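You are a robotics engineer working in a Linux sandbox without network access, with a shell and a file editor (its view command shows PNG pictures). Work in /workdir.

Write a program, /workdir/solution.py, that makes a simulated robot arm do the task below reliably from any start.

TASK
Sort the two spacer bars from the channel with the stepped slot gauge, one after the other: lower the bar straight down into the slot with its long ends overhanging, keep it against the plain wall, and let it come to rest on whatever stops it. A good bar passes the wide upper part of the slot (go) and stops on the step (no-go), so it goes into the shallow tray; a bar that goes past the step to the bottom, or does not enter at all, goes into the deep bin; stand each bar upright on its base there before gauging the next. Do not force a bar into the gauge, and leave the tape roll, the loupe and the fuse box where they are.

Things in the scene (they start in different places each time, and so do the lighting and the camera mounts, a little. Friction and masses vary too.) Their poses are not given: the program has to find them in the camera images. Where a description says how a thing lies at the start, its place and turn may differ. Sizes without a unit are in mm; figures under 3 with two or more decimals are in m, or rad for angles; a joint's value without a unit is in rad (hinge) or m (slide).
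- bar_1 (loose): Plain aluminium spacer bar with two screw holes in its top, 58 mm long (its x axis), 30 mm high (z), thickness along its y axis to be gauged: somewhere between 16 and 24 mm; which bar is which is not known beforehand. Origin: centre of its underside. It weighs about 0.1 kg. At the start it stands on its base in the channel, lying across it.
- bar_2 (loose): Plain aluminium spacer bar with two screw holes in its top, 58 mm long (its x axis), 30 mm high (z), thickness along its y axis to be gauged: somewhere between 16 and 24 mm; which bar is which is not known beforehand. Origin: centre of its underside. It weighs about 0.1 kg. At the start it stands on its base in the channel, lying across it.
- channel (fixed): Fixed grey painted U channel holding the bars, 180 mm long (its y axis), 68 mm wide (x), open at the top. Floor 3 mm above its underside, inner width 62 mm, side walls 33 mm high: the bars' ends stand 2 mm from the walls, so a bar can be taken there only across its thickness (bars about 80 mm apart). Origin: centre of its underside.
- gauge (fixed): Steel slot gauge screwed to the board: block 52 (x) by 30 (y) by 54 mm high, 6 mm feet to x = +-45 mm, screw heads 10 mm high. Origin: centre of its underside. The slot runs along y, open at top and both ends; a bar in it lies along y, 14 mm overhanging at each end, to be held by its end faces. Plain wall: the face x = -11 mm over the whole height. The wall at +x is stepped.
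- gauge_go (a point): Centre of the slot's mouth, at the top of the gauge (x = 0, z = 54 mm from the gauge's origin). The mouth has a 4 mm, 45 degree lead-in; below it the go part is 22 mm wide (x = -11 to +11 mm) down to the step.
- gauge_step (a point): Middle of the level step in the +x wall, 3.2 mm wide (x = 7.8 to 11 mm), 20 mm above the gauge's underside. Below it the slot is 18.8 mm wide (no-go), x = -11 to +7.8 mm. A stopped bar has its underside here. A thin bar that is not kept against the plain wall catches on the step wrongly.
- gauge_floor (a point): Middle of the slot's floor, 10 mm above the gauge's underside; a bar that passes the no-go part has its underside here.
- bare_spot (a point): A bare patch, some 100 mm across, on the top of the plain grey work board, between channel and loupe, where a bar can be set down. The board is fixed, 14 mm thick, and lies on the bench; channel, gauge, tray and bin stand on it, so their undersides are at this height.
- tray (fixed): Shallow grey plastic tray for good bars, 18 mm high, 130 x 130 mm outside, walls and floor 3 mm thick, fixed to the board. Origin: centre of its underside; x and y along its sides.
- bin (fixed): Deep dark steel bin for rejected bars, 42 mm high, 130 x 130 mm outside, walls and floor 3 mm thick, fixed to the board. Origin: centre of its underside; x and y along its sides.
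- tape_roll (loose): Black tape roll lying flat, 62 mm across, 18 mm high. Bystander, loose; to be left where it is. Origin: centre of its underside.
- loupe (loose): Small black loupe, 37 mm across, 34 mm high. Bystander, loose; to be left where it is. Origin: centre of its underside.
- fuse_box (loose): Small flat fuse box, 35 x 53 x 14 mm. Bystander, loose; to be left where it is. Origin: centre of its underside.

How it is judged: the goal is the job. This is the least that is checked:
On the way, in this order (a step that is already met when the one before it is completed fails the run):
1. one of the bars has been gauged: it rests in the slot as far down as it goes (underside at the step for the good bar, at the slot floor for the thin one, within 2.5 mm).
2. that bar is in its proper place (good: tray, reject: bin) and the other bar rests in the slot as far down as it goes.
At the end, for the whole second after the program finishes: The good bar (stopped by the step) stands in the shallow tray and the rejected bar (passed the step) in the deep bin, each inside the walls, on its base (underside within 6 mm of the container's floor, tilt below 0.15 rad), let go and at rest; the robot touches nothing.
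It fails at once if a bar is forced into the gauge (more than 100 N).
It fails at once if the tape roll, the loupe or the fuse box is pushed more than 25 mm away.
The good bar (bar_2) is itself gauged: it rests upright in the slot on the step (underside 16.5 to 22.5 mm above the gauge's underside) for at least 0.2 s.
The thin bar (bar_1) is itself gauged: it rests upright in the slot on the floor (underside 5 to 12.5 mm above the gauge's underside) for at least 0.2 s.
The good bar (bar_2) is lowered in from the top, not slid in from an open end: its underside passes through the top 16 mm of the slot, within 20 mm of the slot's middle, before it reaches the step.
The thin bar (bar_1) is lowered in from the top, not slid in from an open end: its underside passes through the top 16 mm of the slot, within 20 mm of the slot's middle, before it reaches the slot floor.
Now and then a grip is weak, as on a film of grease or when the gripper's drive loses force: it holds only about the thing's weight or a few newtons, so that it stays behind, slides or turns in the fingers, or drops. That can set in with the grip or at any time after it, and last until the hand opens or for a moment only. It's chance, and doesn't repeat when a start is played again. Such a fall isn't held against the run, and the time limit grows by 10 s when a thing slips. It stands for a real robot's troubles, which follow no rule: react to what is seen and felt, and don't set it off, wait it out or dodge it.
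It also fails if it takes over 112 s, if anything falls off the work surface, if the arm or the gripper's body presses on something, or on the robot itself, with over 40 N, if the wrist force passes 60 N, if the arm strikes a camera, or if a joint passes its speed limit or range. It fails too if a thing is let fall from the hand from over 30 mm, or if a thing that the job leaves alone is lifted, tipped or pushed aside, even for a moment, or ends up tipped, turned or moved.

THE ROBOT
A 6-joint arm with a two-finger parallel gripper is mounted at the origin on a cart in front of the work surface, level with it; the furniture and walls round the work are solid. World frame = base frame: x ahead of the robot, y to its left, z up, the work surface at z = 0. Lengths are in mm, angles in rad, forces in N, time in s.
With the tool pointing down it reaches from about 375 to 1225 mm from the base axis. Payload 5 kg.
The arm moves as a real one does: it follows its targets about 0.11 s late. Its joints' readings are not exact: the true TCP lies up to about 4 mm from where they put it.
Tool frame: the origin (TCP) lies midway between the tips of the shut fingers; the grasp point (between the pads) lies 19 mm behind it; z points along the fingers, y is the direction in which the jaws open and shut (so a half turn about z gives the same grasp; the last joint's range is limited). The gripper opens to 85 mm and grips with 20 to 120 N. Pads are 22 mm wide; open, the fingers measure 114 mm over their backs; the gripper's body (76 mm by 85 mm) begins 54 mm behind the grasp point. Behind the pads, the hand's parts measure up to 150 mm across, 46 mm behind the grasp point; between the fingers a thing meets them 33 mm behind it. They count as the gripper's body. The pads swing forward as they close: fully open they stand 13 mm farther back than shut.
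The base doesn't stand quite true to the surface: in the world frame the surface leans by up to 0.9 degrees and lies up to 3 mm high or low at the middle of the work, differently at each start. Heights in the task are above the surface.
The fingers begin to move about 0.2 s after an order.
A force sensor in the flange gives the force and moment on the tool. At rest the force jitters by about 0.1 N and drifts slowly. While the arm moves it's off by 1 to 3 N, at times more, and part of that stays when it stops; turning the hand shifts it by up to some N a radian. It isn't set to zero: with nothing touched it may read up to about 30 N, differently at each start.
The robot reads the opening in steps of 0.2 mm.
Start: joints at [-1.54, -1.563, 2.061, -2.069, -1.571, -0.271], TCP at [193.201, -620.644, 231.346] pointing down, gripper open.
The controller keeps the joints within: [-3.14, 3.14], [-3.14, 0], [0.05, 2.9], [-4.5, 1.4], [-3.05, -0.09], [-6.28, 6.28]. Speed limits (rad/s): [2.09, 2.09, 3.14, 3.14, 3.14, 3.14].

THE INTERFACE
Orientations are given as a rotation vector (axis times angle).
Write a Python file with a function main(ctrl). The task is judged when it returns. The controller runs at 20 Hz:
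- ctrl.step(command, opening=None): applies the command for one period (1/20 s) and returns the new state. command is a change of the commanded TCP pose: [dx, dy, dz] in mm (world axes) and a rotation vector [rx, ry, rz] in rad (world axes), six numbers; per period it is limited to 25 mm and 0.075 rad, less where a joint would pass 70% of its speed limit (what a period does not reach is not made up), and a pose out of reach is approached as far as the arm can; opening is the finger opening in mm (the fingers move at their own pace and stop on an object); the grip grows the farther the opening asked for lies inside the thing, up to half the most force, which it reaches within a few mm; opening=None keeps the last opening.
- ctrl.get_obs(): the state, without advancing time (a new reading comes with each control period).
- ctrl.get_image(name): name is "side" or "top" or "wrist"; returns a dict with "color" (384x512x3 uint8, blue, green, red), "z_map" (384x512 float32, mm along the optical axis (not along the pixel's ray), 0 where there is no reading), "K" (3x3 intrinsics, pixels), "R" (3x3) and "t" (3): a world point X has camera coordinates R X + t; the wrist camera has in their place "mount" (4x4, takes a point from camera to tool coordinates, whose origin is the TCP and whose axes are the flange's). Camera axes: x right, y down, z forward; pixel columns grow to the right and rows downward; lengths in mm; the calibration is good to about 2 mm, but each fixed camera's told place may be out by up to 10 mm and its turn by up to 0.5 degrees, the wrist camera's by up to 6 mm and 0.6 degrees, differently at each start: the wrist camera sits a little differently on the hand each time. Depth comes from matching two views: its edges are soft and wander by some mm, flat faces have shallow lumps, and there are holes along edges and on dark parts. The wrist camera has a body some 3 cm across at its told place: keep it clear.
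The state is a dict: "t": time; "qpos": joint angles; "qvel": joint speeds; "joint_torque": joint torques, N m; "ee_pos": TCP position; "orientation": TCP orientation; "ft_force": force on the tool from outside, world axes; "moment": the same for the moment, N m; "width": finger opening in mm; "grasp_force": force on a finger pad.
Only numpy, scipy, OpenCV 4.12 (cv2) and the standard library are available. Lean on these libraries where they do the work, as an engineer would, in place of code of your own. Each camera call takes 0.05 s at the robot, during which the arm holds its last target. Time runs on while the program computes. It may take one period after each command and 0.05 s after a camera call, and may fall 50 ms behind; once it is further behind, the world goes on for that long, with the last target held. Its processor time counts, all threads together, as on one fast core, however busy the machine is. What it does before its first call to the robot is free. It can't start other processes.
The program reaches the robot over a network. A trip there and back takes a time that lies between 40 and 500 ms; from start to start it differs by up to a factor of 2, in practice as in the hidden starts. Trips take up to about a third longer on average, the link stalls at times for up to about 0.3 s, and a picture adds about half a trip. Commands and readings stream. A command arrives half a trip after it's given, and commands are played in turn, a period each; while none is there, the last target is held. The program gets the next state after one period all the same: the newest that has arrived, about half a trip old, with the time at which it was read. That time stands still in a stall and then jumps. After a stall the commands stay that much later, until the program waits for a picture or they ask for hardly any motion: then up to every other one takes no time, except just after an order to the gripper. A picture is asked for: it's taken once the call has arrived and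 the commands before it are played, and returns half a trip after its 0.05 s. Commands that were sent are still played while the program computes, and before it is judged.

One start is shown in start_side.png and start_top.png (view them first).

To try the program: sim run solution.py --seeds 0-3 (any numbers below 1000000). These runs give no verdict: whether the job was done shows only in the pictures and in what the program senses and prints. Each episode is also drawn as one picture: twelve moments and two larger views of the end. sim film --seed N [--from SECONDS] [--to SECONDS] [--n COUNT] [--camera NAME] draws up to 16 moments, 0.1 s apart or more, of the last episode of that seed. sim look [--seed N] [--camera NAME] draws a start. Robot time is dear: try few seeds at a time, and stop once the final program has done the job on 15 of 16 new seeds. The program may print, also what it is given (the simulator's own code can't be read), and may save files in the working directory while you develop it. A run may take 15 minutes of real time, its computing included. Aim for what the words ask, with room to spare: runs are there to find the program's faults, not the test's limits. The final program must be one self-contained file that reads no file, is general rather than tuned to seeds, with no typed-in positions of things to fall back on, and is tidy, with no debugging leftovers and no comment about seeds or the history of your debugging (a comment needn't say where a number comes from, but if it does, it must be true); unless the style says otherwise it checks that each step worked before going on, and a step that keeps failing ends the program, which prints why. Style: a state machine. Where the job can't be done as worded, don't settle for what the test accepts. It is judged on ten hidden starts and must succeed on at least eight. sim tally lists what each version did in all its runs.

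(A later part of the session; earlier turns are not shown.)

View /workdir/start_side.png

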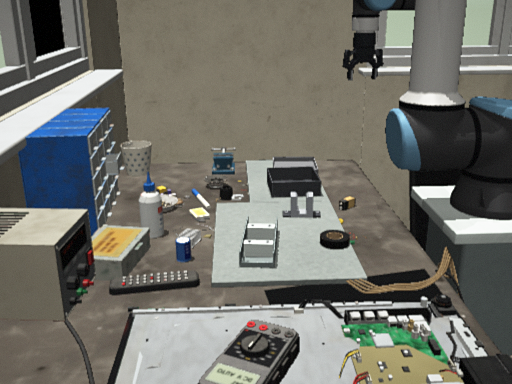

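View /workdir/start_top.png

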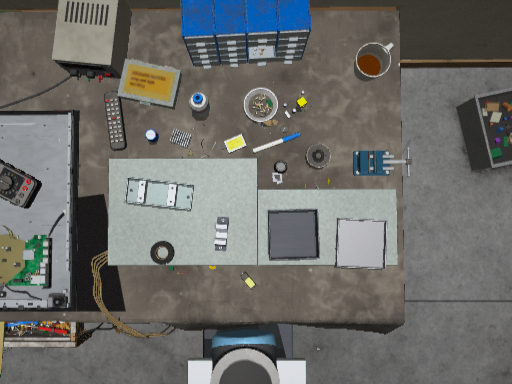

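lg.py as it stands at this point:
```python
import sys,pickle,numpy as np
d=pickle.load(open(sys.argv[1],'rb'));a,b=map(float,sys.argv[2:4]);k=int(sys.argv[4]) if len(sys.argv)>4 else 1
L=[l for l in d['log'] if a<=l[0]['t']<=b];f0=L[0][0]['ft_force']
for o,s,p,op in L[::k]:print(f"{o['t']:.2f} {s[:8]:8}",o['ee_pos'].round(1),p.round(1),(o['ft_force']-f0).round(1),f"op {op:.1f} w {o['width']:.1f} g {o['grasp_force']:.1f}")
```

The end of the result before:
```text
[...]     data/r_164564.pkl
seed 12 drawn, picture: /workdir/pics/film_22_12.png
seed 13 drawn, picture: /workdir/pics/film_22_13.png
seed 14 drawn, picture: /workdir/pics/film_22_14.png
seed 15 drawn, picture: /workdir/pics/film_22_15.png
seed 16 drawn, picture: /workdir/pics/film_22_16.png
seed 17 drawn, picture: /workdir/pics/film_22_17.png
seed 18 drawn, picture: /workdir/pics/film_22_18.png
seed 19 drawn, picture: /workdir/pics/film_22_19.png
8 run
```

```bash
cd /workdir; python3 lg.py data/r_162512.pkl 61.5 69 6 | cut -c1-16,35-; python3 -c "
import cv2,numpy as np
O=[cv2.imread(f'pics/film_22_{s}.png')[800:1020,720:1110] for s in range(12,20)]
cv2.imwrite('m.png',cv2.resize(np.vstack([np.hstack(O[i:i+2]) for i in range(0,8,2)]),None,fx=1.8,fy=1.8,interpolation=2))"; sim film --seed 19 --from 76 --to 86 --n 8 --camera wrist
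```

View /workdir/m.png

```bash
cd /workdir; sed -n '/^# =* Motion/,$p' solution.py
```

```text
61.50 check_gr [ [639.   54.8  72.5] [0. 0. 0.] op 51.6 w 56.8 g 63.7
62.10 gauge    [ [574.6  77.5  72.8] [ 2.2 -0.6  0.8] op 51.6 w 56.8 g 63.7
62.40 check_gr [ [501.  103.5  73.1] [ 0.1 -0.4  1.3] op 51.6 w 57.7 g 18.4
62.70 check_gr [ [501.  103.5  73.1] [ 0.4 -0.1  0.4] op 51.6 w 57.7 g 17.7
63.29 set_asid [ [570.   78.9  73.1] [-1.5  1.  -0.2] op 51.6 w 57.7 g 17.7
63.59 set_asid [ [638.9  54.3  73.1] [ 1.  -0.4 -0.2] op 51.6 w 57.7 g 17.7
63.89 set_asid [ [638.9  54.3  40.3] [0.4 0.3 0.8] op 51.6 w 57.7 g 17.7
64.18 set_asid [ [638.9  54.3  22.1] [0.  1.2 0.6] op 51.6 w 57.7 g 17.8
64.78 set_asid [ [638.9  54.3  21.1] [ 0.6 -0.3  0.6] op 51.6 w 57.7 g 17.7
65.08 set_asid [ [638.9  54.3  15.2] [ 0.4 -0.3  1.6] op 51.6 w 57.7 g 17.7
65.38 set_asid [ [638.9  54.3  11.1] [0.1 0.1 0.5] op 51.6 w 57.7 g 17.8
65.68 set_asid [ [638.9  54.3   8.7] [ 0.2 -0.6 -0.1] op 51.6 w 57.7 g 17.7
65.98 set_asid [ [638.9  54.3   7.2] [ 0.  -0.4  0.6] op 51.6 w 57.7 g 17.7
66.28 set_asid [ [638.9  54.3   6.4] [ 0.4 -0.4  0.7] op 51.6 w 57.7 g 17.7
66.58 set_asid [ [638.9  54.3   5.7] [ 0.1 -0.5  0.5] op 51.6 w 57.7 g 17.7
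66.88 set_asid [ [638.9  54.3   4.9] [ 0.2 -0.1  0.5] op 51.6 w 57.7 g 17.7
67.17 set_asid [ [638.9  54.3   4.2] [0.3 0.  0.9] op 51.6 w 57.7 g 17.7
67.48 set_asid [ [638.9  54.3   3.4] [-0.   0.6  3.3] op 51.6 w 57.7 g 17.3
67.78 set_asid [ [638.9  54.3   2.7] [0.7 0.3 3.3] op 51.6 w 57.7 g 17.8
68.08 set_asid [ [638.9  54.3   1.9] [0.  0.1 3.5] op 51.6 w 57.7 g 18.3
68.38 set_asid [ [638.9  54.3   2.1] [0.  0.2 3.3] op 72.1 w 57.7 g 17.7
68.68 set_asid [ [638.9  54.3   2.1] [0.4 0.  1.2] op 72.1 w 58.2 g 0.3
68.98 locate   [ [638.9  54.3  20.7] [ 0.6 -0.3  1.4] op 72.1 w 72.2 g 0.0
picture: /workdir/pics/part_2_19.png
```

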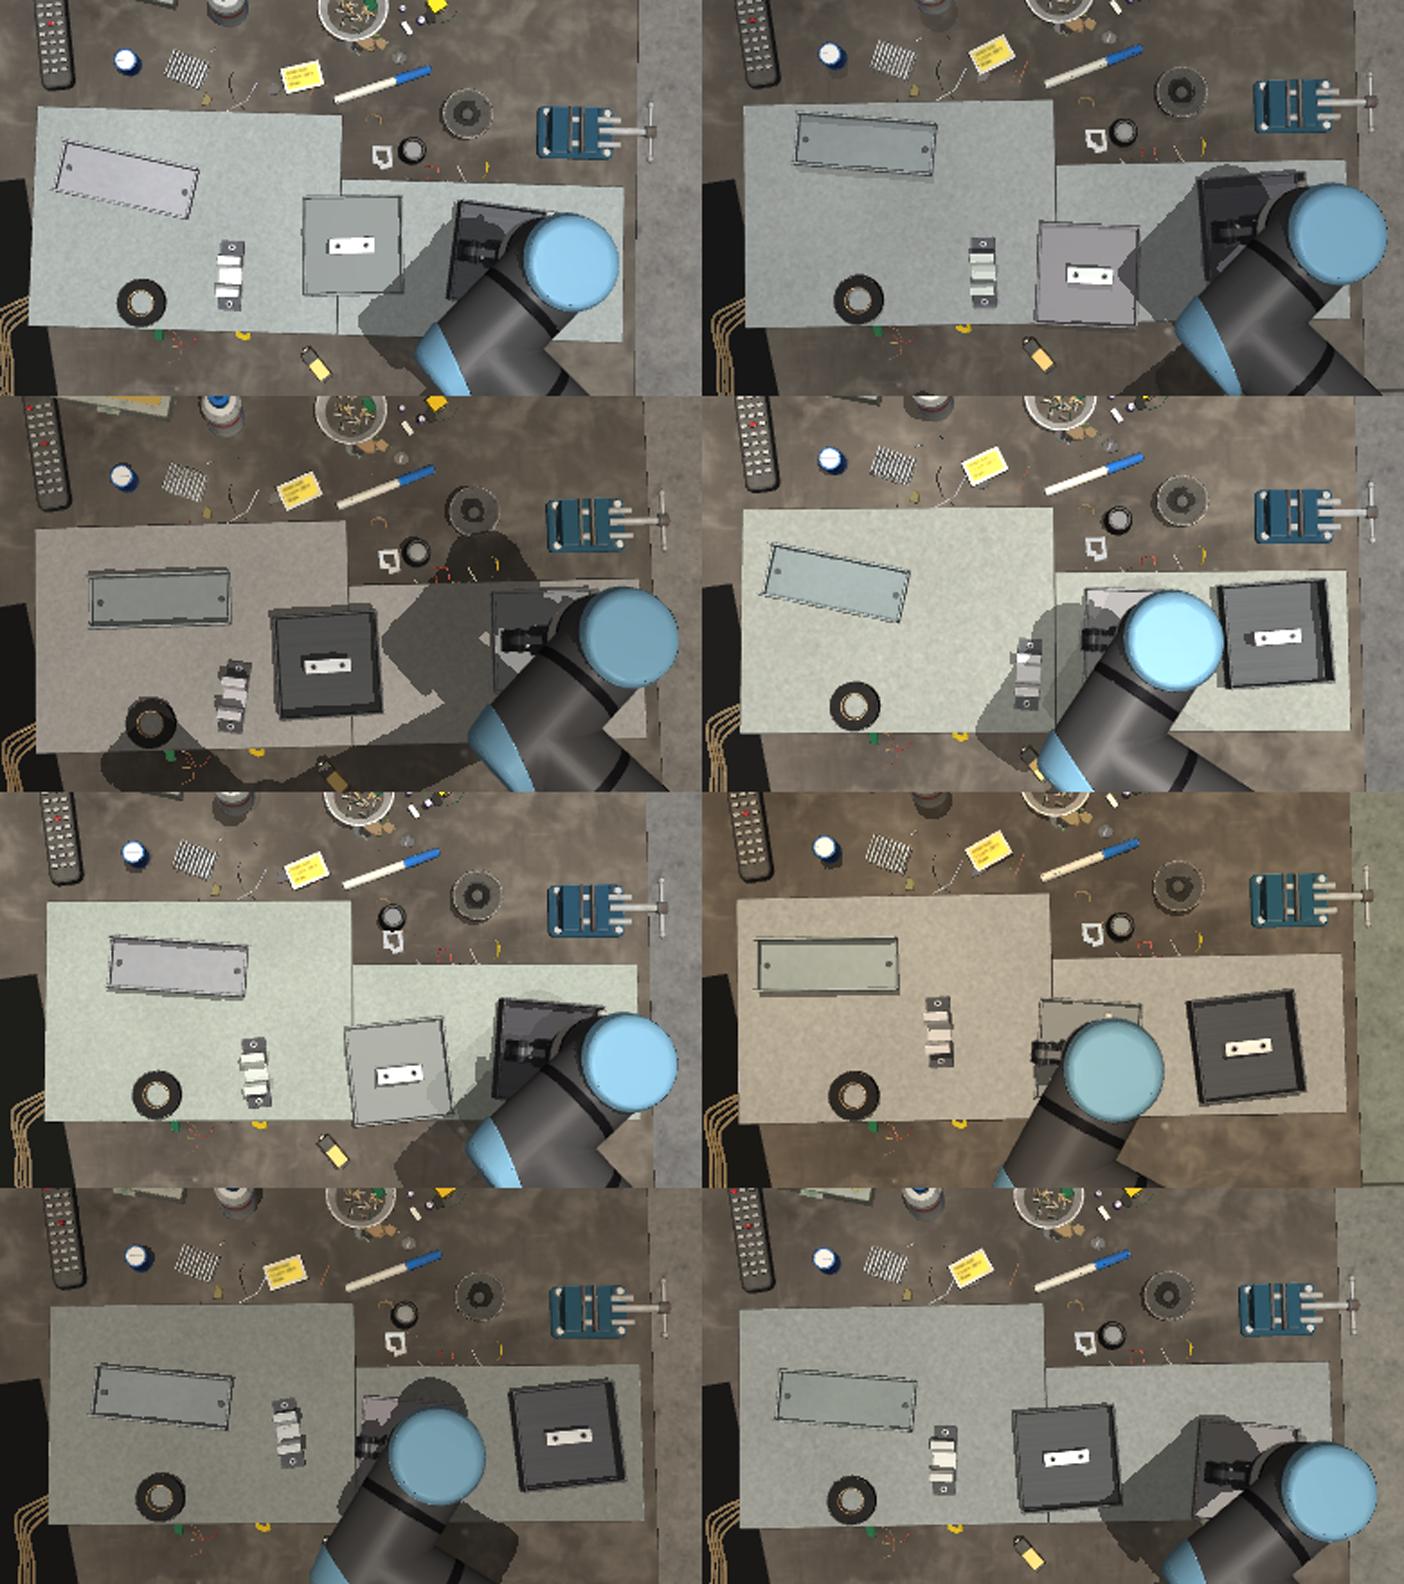

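```text
# ========================================= Motion =========================================

def approach_speed(gap, top_speed):
    """Slows to a creep as the gap closes, since a touch is only answered after the link's delay."""
    return np.clip(1.6 * gap - 0.5, CREEP_SPEED, top_speed)


class Arm:
    """Moves the TCP in the working frame and watches the grip and the wrist force."""

    def __init__(self, ctrl):
        self.ctrl, self.state = ctrl, ctrl.get_obs()
        self.frame = np.eye(4)
        self.target = self.measured()
        self.opening = FULL_OPEN
        self.grip_width = None               # while a bar is held
        self.grip_force = None               # pad force when the held bar was last seen
        self.free_force = self.force()       # wrist force with nothing touched
        self.mount_shift = np.zeros(3)
        self.fresh = True

    def measured(self):
        rotation = Rotation.from_rotvec(self.state["orientation"]).as_matrix()
        return np.linalg.inv(self.frame) @ pose_of(rotation, self.state["ee_pos"])

    def force(self):
        return self.state["ft_force"] @ self.frame[:3, :3]

    def use_frame(self, frame):
        self.target = np.linalg.inv(frame) @ self.frame @ self.target
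        self.frame = frame

    def step(self, target=None):
        target = self.target if target is None else target
        change = np.array([target[:3, 3] - self.target[:3, 3], rotation_between(self.target, target)])
        self.target, before = target, self.state["t"]
        self.state = self.ctrl.step((change @ self.frame[:3, :3].T).ravel(), self.opening)
        self.fresh = self.state["t"] > before
        self.watch_grip()

    def watch_grip(self):
        width, force = self.state["width"], self.state["grasp_force"]
        if self.grip_width is not None and width < self.grip_width - 3 and force < 1:
            self.grip_width = self.grip_force = None
            raise Dropped("the bar has left the fingers")
        if self.grip_force is not None and abs(force - self.grip_force) > SLIP_FORCE:
            self.grip_force = None
            # The bar may hang lower now: take back the descent that is still under way.
            self.step(shift(z=np.clip(self.measured()[2, 3] - self.target[2, 3], 0, 10)) @ self.target)
            raise Fault("the bar slips in the fingers")

    def load(self):
        return np.linalg.norm(self.force() - self.free_force)

    def advance(self, velocity):
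        """One period at the velocity; the arm waits instead while the readings are stalled."""
        self.step(shift(*np.multiply(velocity, PERIOD)) @ self.target if self.fresh else None)

    def wait_for(self, condition, timeout):
        deadline = self.state["t"] + timeout
        while self.state["t"] < deadline:
            self.step()
            if condition():
                return True
        return False

    def move(self, goal, speed=TRAVEL_SPEED):
        """A straight move with a trapezoidal speed profile; it backs off if it bumps."""
        start, limit = self.target, max(BUMP_FORCE, self.load() + 10)
        line, rotation = goal[:3, 3] - start[:3, 3], attitude_of(goal) - attitude_of(start)
        distance, angle = np.linalg.norm(line), np.linalg.norm(rotation)
        if distance < 0.05 and angle < 0.001:
            return
        ramp = int(np.clip(np.sqrt(max(distance / 3.5, angle / 0.012)) + 1, 2, 6))
        cruise = int(max(distance / speed / PERIOD, angle / TURN_SPEED / PERIOD) + 1)
        profile = np.convolve(np.ones(max(cruise, ramp + 1)), np.ones(ramp))
        for share in np.cumsum(profile) / profile.sum():
            self.step(hand_at(start[:3, 3] + share * line, attitude_of(start) + share * rotation))
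            if self.load() > limit:
                self.step(shift(*2 * unit(self.force() - self.free_force)) @ self.measured())
                raise Fault("the hand bumped into something")

    def settle(self):
        """Waits for the arm to come to rest at its target."""
        def arrived():
            return (np.linalg.norm(self.measured()[:3, 3] - self.target[:3, 3]) < 0.6
                    and angle_between(self.measured(), self.target) < 0.003
                    and np.abs(self.state["qvel"]).max() < 0.02)

        if not self.wait_for(lambda: arrived() or self.load() > BUMP_FORCE, 2.0):
            if self.load() < BUMP_FORCE / 2:
                self.target = self.measured()    # the controller has cut a command short
            raise Fault("the arm does not reach its target")
        if self.load() > BUMP_FORCE:
            self.step(shift(*2 * unit(self.force() - self.free_force)) @ self.target)
            raise Fault("the hand presses on something")

    def rest_force(self):
        readings = []
        for _ in range(3):
            self.step()
            readings.append(self.force())
        return np.mean(readings, axis=0)

    def grip(self, size):
        """Closes the jaws gradually, since the pads press the bar down as they swing forward."""
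        for self.opening in np.arange(min(self.opening, size + 8), size - 8, -1.6):
            self.step()
        firm = self.wait_for(lambda: self.state["grasp_force"] > FIRM_GRIP, 1.2)
        self.step()
        self.step()
        if not firm or abs(self.state["width"] + PAD_SQUEEZE - size) > 4:
            self.release(size)
            raise Fault("the grip is not firm")
        self.grip_width = self.state["width"]

    def release(self, size):
        self.grip_width = self.grip_force = None
        self.opening = min(size + JAW_ROOM, FULL_OPEN)
        if not self.wait_for(lambda: self.state["width"] > self.opening - 3, 2.0):
            raise GiveUp("the hand does not open")

    def look(self):
        if self.grip_width is not None:
            self.grip_force = self.state["grasp_force"]
        image = self.ctrl.get_image("wrist")
        self.state = self.ctrl.get_obs()
        mount = shift(*self.mount_shift) @ image["mount"]
        return View(image, self.measured(), mount, self.state["width"])


# ====================================== State machine ======================================

class Sorter:
    """Each state is a method that returns the next state; None ends the job."""

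    def __init__(self, ctrl):
        self.ctrl, self.arm = ctrl, Arm(ctrl)
        self.fixtures = {}       # name -> pose
        self.scenery = None      # height map of everything but the bars
        self.obstacles = None    # the same with the bar that is not being worked on
        self.overviews = []      # hand poses from which the board is seen
        self.spots = []          # bare places for changing the grip, best first; x along the slot
        self.waiting = []        # bars still in the channel
        self.done = []           # (bar, name of its container)
        self.bar = None          # the bar being worked on, as last seen
        self.held = None         # the same bar in the tool frame, while gripped
        self.grasp = None
        self.thickness = None    # as felt by the jaws
        self.destination = None  # "tray" or "bin", once gauged
        self.faults = self.picks = 0

    def run(self):
        state = self.survey
        while state is not None:
            try:
                state = state()
            except Fault as fault:
                self.report(f"{state.__name__}: {fault}")
                self.faults += 1
                if self.faults > MAX_FAULTS:
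                    raise GiveUp(f"{state.__name__} keeps failing: {fault}") from fault
                state = self.recovery(state, fault)

    def recovery(self, state, fault):
        if self.bar is None:
            return state
        if isinstance(fault, Dropped):
            self.bar, self.held = self.held.moved(self.arm.measured()), None
        return self.locate if self.held is None else self.check_grip

    def report(self, text):
        print(f"[{self.arm.state['t']:5.1f} s] {text}")

    # ---- States ----

    def survey(self):
        """Finds the board from above, then scans it with the wrist camera."""
        outline = find_board(self.ctrl.get_image("top"))
        low, high = outline.min(axis=0), outline.max(axis=0)
        self.overviews = [pointing_down((low[0] + high[0]) / 2 - 5, low[1] + share * (high[1] - low[1]),
                                        SURVEY_HEIGHT, 0) for share in (0.25, 0.75)]
        views = []
        for pose in self.overviews:
            self.arm.move(pose)
            self.arm.settle()
            if not views:
                self.arm.mount_shift += mount_correction(self.arm.look(), self.arm.state["width"])
            views.append(self.arm.look())
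        self.build_maps(views, outline)
        self.arm.free_force = self.arm.force()
        return self.inspect_gauge

    def inspect_gauge(self):
        """Looks straight down the slot for the gauge's exact pose and its stepped side."""
        rough = self.fixtures["gauge"]
        mount = np.linalg.inv(self.arm.target) @ self.arm.look().camera
        above = rough @ pointing_down(4 - mount[0, 3], mount[1, 3], 85 + 10 * self.faults, 0)
        self.arm.move(above)
        self.arm.settle()
        self.fixtures["gauge"] = measure_gauge(self.arm.look(), rough)
        return self.inspect_channel

    def inspect_channel(self):
        """Finds both bars."""
        channel = self.fixtures["channel"]
        bars = find_bars(self.view_from(channel @ pointing_down(0, 0, 85, 0)), self.scenery)
        bars = [bar for bar in bars if tilt_of(bar.pose) < 0.15
                and np.all(np.abs(apply(np.linalg.inv(channel), bar.centre)[:2]) < (15, 90))]
        if len(bars) != 2:
            raise Fault(f"{len(bars)} bars are seen in the channel")
        self.waiting = sorted(bars, key=lambda bar: np.linalg.norm(bar.centre - self.spots[0][:3, 3]))
        return self.next_bar

    def next_bar(self):
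        if not self.waiting:
            self.report("both bars are sorted")
            return None
        self.bar = self.waiting.pop(0)
        self.thickness = self.destination = None
        self.faults = self.picks = 0
        self.obstacles = self.scenery.copy()
        for other in self.waiting + [bar for bar, _ in self.done]:
            self.obstacles.add_bar(other)
        return self.locate

    def locate(self):
        """Finds the loose bar, and sees whether it stands where it belongs."""
        bar = self.look_near(self.bar) or self.search()
        if np.linalg.norm((bar.centre - self.bar.centre)[:2]) > 20 or abs(bar.pose[2, 2] - self.bar.pose[2, 2]) > 0.3:
            bar = self.look_near(bar) or bar
        self.bar = self.levelled(bar)
        if self.destination is not None and self.stands_in(self.destination):
            self.report(f"the bar stands in the {self.destination}")
            self.done.append((self.bar, self.destination))
            return self.next_bar
        return self.pick

    def pick(self):
        """Grips the bar and lifts it."""
        self.picks += 1
        if self.picks > MAX_PICKS:
            raise GiveUp("the bar keeps ending up where it should not")
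        self.grasp = plan_grasp(self.bar, self.obstacles)
        if self.grasp is None:
            raise Fault("the bar lies where the fingers cannot reach it")
        size = self.bar.size[self.grasp.axis]
        self.arm.opening = size + JAW_ROOM
        if not self.is_over(self.grasp.hand):
            self.travel(self.lifted(self.grasp.hand))
        self.arm.move(self.grasp.hand, 160)
        self.arm.settle()
        self.arm.grip(size)
        if self.grasp.axis == 1:
            self.thickness = self.bar.thickness = self.arm.grip_width + PAD_SQUEEZE
        self.held = self.bar.moved(np.linalg.inv(self.arm.target))
        self.held.pose[1, 3] = 0
        self.arm.move(self.lifted(self.arm.target), 70 if self.in_slot() else 160)
        return self.check_grip

    def check_grip(self):
        """Sees how the bar sits in the hand, and decides where it goes next."""
        if self.faults:
            self.arm.settle()
        seen = self.track(self.arm.look())
        firm = self.arm.state["grasp_force"] > FIRM_GRIP
        if not (seen and self.sits_square()):
            return self.set_aside
        if self.destination is not None:
            return self.place
        return self.gauge if firm else self.set_aside

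    def set_aside(self):
        """Rests the bar on the bare spot so that it can be gripped anew."""
        self.put_down(plan_set_aside(self.held, self.arm.grip_width, self.arm.target,
                                     self.spots, self.obstacles))
        return self.locate

    def gauge(self):
        """Lowers the bar into the slot along the plain wall until something stops it."""
        self.travel(self.lifted(self.over_slot()) @ shift(-18))      # bar and gauge both in view
        self.arm.settle()
        view = self.arm.look()
        if not (self.track(view) and self.sits_square()):
            return self.set_aside
        seen = view.align_to_holes(self.held.moved(view.hand))
        if seen is None:
            self.report("the top of the held bar is not seen")
            return self.set_aside
        self.held = seen.moved(np.linalg.inv(view.hand))
        self.fixtures["gauge"] = match_gauge_height(view, self.fixtures["gauge"])
        self.arm.move(self.lifted(self.over_slot()))
        self.arm.move(self.over_slot(), 30)
        self.arm.settle()
        rest = self.arm.rest_force()
        if self.enter_slot(rest):
            self.find_plain_wall(rest)
            self.slide_down(rest)
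        self.let_go()
        return self.read

    def read(self):
        """Sees how deep the bar, let go, rests in the slot, and decides where it belongs."""
        bars = find_bars(self.arm.look(), self.obstacles, self.thickness)
        if not bars:
            raise Fault("the bar is not seen in the slot")
        self.bar = min(bars, key=lambda bar: np.linalg.norm(bar.centre - self.bar.centre))
        if not self.in_slot() or tilt_of(self.bar.pose) > 0.12:
            raise Fault("the bar does not rest upright in the slot")
        depth = self.bar.centre[2] - BAR_HEIGHT / 2 - self.fixtures["gauge"][2, 3]
        # Each outcome: where the underside rests, the thicknesses that can rest there, the container.
        for where, level, thinnest, thickest, container in (
                ("on the floor", GAUGE_FLOOR, 0, NO_GO_WIDTH, "bin"),
                ("on the step", GAUGE_STEP, NO_GO_WIDTH, GO_WIDTH, "tray"),
                ("in the mouth", LEAD_IN_END + 0.5, GO_WIDTH, np.inf, "bin")):
            if abs(depth - level) < 2.5:
                if not thinnest - 0.6 < self.bar.thickness < thickest + 0.6:
                    raise Fault(f"a bar {self.bar.thickness:.1f} mm thick has caught {where}")
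                self.report(f"the bar rests {where} (underside at {depth:.1f} mm): to the {container}")
                self.destination = container
                return self.pick
        raise Fault(f"the bar is stuck with its underside at {depth:.1f} mm")

    def place(self):
        """Stands the bar in its container, beside any bar already there."""
        container = self.fixtures[self.destination]
        occupied = any(name == self.destination for _, name in self.done)
        self.put_down(self.hand_for(container @ shift(34 * occupied, 0, CONTAINER_FLOOR + BAR_HEIGHT / 2)
                                    @ turn("z", np.pi / 2)))
        return self.locate

    # ---- Mapping and looking ----

    def build_maps(self, views, outline):
        """Sets up the board frame, the fixtures' poses, the scenery and the bare spots."""
        margin = 160
        cells = ((np.ptp(outline, axis=0) + 2 * margin) / HeightMap.CELL).astype(int)
        scan = HeightMap(outline.min(axis=0) - margin, np.full(cells, np.nan, np.float32))
        solid = scan.copy()
        board = np.zeros(cells, np.uint8)
        cv2.fillConvexPoly(board, np.column_stack(scan.cells(outline)[::-1]).astype(np.int32), 1)

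        levels = [thinned(view.level_points(), 6000) for view in views]
        grounds = [fit_ground(points[board[scan.cells(points)] > 0]) for points in levels]
        plane, _ = fit_ground(np.vstack([points for _, points in grounds]))
        frame = pose_of(axes_from(np.array([-plane[0], -plane[1], 1]), [1, 0, 0]), (0, 0, plane[2]))
        for view, (own_plane, _) in zip(views, grounds):
            for heights, chosen in ((scan, view.valid), (solid, view.solid)):
                world = view.points[chosen & ~view.on_hand]
                points = apply(np.linalg.inv(frame), world)
                points[:, 2] = world[:, 2] - world[:, :2] @ own_plane[:2] - own_plane[2]
                heights.add_points(points)

        bare = np.abs(scan.heights) < 4.5
        scan.heights[board == 0] = np.nan
        for name, shape in SHAPES.items():
            self.fixtures[name] = match_fixture(scan, name, board)
            footprint = scan.render(shape, self.fixtures[name], 9) > 0
            scan.heights[footprint] = solid.heights[footprint] = 0
            bare &= ~footprint

        # What was not seen is taken to be as high as it is far from the board.
        heights = np.where(np.isnan(solid.heights), distance_from(board > 0), solid.heights)
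        heights[np.abs(heights) < 5] = 0
        self.scenery = HeightMap(scan.origin, cv2.dilate(cv2.medianBlur(heights, 3), square(5)))
        self.choose_spots(bare, (self.scenery.heights > 10) & (board > 0))
        for name, shape in SHAPES.items():
            self.scenery.add_shape(shape, self.fixtures[name], 3)
        self.arm.use_frame(frame)

    def choose_spots(self, bare, bystanders):
        """Roomy places on the board, well away from loose things and near channel and gauge."""
        positions = self.scenery.positions()
        room = np.minimum(distance_from(cv2.medianBlur(bare.astype(np.uint8), 3) == 0),
                          distance_from(bystanders) - 40)
        way = sum(np.linalg.norm(positions - self.fixtures[name][:2, 3], axis=-1)
                  for name in ("channel", "gauge"))
        merit = np.where(room > 36, np.minimum(room, 70) - 0.1 * way, -np.inf)
        along_slot = turn("z", yaw_of(self.fixtures["gauge"]) + np.pi / 2)
        self.spots = []
        while len(self.spots) < 6 and np.isfinite(merit.max()):
            best = positions[np.unravel_index(np.argmax(merit), merit.shape)]
            self.spots.append(shift(*best) @ along_slot)
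            merit[np.linalg.norm(positions - best, axis=-1) < 35] = -np.inf
        if not self.spots:
            raise Fault("there is no bare spot on the board")

    def view_from(self, pose):
        self.travel(pose)
        self.arm.settle()
        return self.arm.look()

    def look_near(self, bar):
        """The bar as seen from over the place where it is thought to be, or None."""
        self.rise()
        self.arm.opening = FULL_OPEN
        tilt = tilt_of(bar.pose)
        grasp = plan_grasp(bar, self.obstacles) if tilt < 0.15 else None
        # A bar that has fallen over is seen from the side as well, to tell its top from its base.
        fallen = abs(np.cos(tilt)) < 0.7
        facing = bar.pose[:3, 2 if fallen else 1]
        yaw = wrapped(np.arctan2(facing[1], facing[0]), np.pi) if grasp is None else yaw_of(grasp.hand)
        height = max(TRAVEL_HEIGHT, min(bar.centre[2], 70) + 30)
        view = self.view_from(pointing_down(*bar.centre[:2], height, yaw) @ shift(70 if fallen else 0))
        return min(find_bars(view, self.obstacles, self.thickness), default=None,
                   key=lambda seen: np.linalg.norm(seen.centre - bar.centre))

    def search(self):
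        """Looks for a lost bar from higher up: first where it was lost, then all over the board."""
        x, y = self.bar.centre[:2]
        for pose in [pointing_down(x - 30, y, 170, 0)] + sorted(self.overviews, key=lambda p: abs(p[1, 3] - y)):
            bars = find_bars(self.view_from(pose), self.obstacles, self.thickness)
            if bars:
                return min(bars, key=lambda seen: np.linalg.norm(seen.centre - self.bar.centre))
        raise Fault("the bar is nowhere to be seen")

    @staticmethod
    def levelled(bar):
        """The bar with the noise taken out of its tilt, if it rests flat on a face."""
        upward = bar.pose[2, :3]
        axis = np.argmax(np.abs(upward))
        if abs(upward[axis]) < np.cos(0.05):
            return bar
        rotation, _ = Rotation.align_vectors([[0, 0, 1]], [bar.pose[:3, axis] * np.sign(upward[axis])])
        return replace(bar, pose=pose_of(rotation.as_matrix() @ bar.pose[:3, :3], bar.centre))

    def in_slot(self):
        x, y, z = apply(np.linalg.inv(self.fixtures["gauge"]), self.bar.centre)
        return abs(x) < 8 and abs(y) < 20 and z < GAUGE_TOP + BAR_HEIGHT / 2

    def stands_in(self, name):
        corners = apply(np.linalg.inv(self.fixtures[name]), self.bar.corners())
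        return (tilt_of(self.bar.pose) < 0.08 and np.abs(corners[:, :2]).max() < 63
                and abs(corners[:, 2].min() - CONTAINER_FLOOR) < 5)

    def track(self, view):
        """Updates the held bar's place in the hand from a view.  False if it is not seen."""
        seen = track_held_bar(view, self.held, self.arm.grip_width, self.obstacles)
        if seen is None:
            self.report("the held bar is not seen")
            return False
        if angle_between(seen.pose, self.held.pose) < 0.035:     # within the camera's noise
            seen.pose[:3, :3] = self.held.pose[:3, :3]
        self.held = seen
        return True

    def sits_square(self):
        """Whether the bar is held upright by its ends, well inside the pads."""
        x, _, z = self.held.centre
        bite = BAR_HEIGHT / 2 - z - tip_setback(BAR_LENGTH)
        return self.grasp.axis == 0 and lean_of(self.held.pose) < 0.12 and abs(x) < 6 and 9 < bite < 25

    # ---- Carrying ----

    def lifted(self, hand):
        """The hand pose raised or lowered to the travel height."""
        points = hand_outline(0)
        if self.held is not None:
            points = np.vstack([points, self.held.corners()])
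        return shift(z=TRAVEL_HEIGHT - apply(hand, points)[:, 2].min()) @ hand

    def rise(self):
        above = self.lifted(self.arm.target)
        if above[2, 3] > self.arm.target[2, 3] + 2:
            self.arm.move(above, 200 if self.held is None else 70)

    def travel(self, hand):
        self.rise()
        self.arm.move(hand)

    def is_over(self, hand):
        """Whether the hand can go to this pose without travelling."""
        return (np.linalg.norm((hand - self.arm.target)[:2, 3]) < 8
                and angle_between(self.arm.target, hand) < 0.12)

    def hand_for(self, bar_pose):
        """The hand pose that puts the held bar there, end for end if that takes less turning."""
        return min((bar_pose @ turn("z", yaw) @ np.linalg.inv(self.held.pose) for yaw in (0, np.pi)),
                   key=lambda hand: abs(yaw_of(hand)))

    def put_down(self, hand):
        """Carries the bar to where this hand pose rests it, feels for the surface and lets go."""
        goal = self.held.moved(hand)
        hover = shift(z=HOVER_GAP) @ hand
        if not self.is_over(hand):
            self.travel(self.lifted(hand))
        self.arm.move(hover, 160)
        self.arm.settle()
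        rest = self.arm.force()
        view = self.arm.look()
        seen = self.track(view)
        if angle_between(self.held.moved(hand).pose, goal.pose) > 0.15:
            raise Fault("the bar has turned in the fingers")
        expected = goal.corners()[:, 2].min()
        points = view.level_points()
        around = points[(np.linalg.norm(points[:, :2] - goal.centre[:2], axis=1) < 55)
                        & (np.abs(points[:, 2] - expected) < 5), 2]
        surface = np.median(around) if len(around) > 100 else expected
        while (self.arm.force() - rest)[2] < TOUCH_FORCE:
            gap = self.held.moved(self.arm.target).corners()[:, 2].min() - surface
            if gap < -3:
                self.report("the surface is not felt where it is seen")
                break
            self.arm.advance([0, 0, -approach_speed(gap, 20 if seen else 5)])
        self.let_go()

    def let_go(self):
        """Takes the load off the resting bar and opens the hand."""
        self.arm.grip_force = None
        self.arm.step(shift(z=0.6) @ self.arm.target)
        self.bar, self.held = self.held.moved(self.arm.target), None
        self.arm.release(self.arm.grip_width + PAD_SQUEEZE)

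    # ---- Feeling the way down the slot ----

    def over_slot(self):
        """The hand pose that holds the bar just over the mouth, a little clear of the plain wall."""
        x = min((self.held.thickness - GO_WIDTH) / 2 + 1.2, 0)
        return self.hand_for(self.fixtures["gauge"] @ shift(x, 0, GAUGE_TOP + 1.5 + BAR_HEIGHT / 2)
                             @ turn("z", np.pi / 2))

    def underside(self):
        """Commanded height of the held bar's underside above the gauge's."""
        return self.held.moved(self.arm.target).centre[2] - BAR_HEIGHT / 2 - self.fixtures["gauge"][2, 3]

    def slot_force(self, rest):
        """The force on the bar: away from the plain wall, and upward."""
        force = (self.arm.force() - rest) @ self.fixtures["gauge"][:3, :3]
        return force[0], force[2]

    def slot_advance(self, away_from_wall, down):
        self.arm.advance(self.fixtures["gauge"][:3, :3] @ [away_from_wall, 0, -down])

    def enter_slot(self, rest):
        """Creeps through the lead-in, giving way sideways.  False if the bar does not enter."""
        blocked = 0
        while self.underside() > LEAD_IN_END - 3:
            side, up = self.slot_force(rest)
            blocked += up > STOP_FORCE
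            if blocked > 40:
                return False
            speed = 6 if self.underside() > GAUGE_TOP - 1 else 3
            self.slot_advance(np.clip(0.25 * (side - np.clip(side, -1, 1)), -1.5, 1.5),
                              speed * np.clip((STOP_FORCE + 2 - up) / STOP_FORCE, -0.5, 1))
        return True

    def find_plain_wall(self, rest):
        for _ in range(70):
            if self.slot_force(rest)[0] > WALL_FORCE / 2:
                return
            self.slot_advance(-1.2, 0)
        raise Fault("the plain wall is not felt")

    def slide_down(self, rest):
        """Slides down the plain wall with a light side force, slowly near the step and the floor."""
        while self.underside() > GAUGE_FLOOR - 3:
            side, up = self.slot_force(rest)
            if up > STOP_FORCE:
                return
            stop = GAUGE_STEP if self.underside() > GAUGE_STEP - 2.5 else GAUGE_FLOOR
            self.slot_advance(np.clip(0.15 * (side - WALL_FORCE), -1, 1),
                              approach_speed(self.underside() - stop, 15))


def main(ctrl):
    cv2.setNumThreads(1)
    try:
        Sorter(ctrl).run()
    except GiveUp as reason:
        print(f"Stopped: {reason}")
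```

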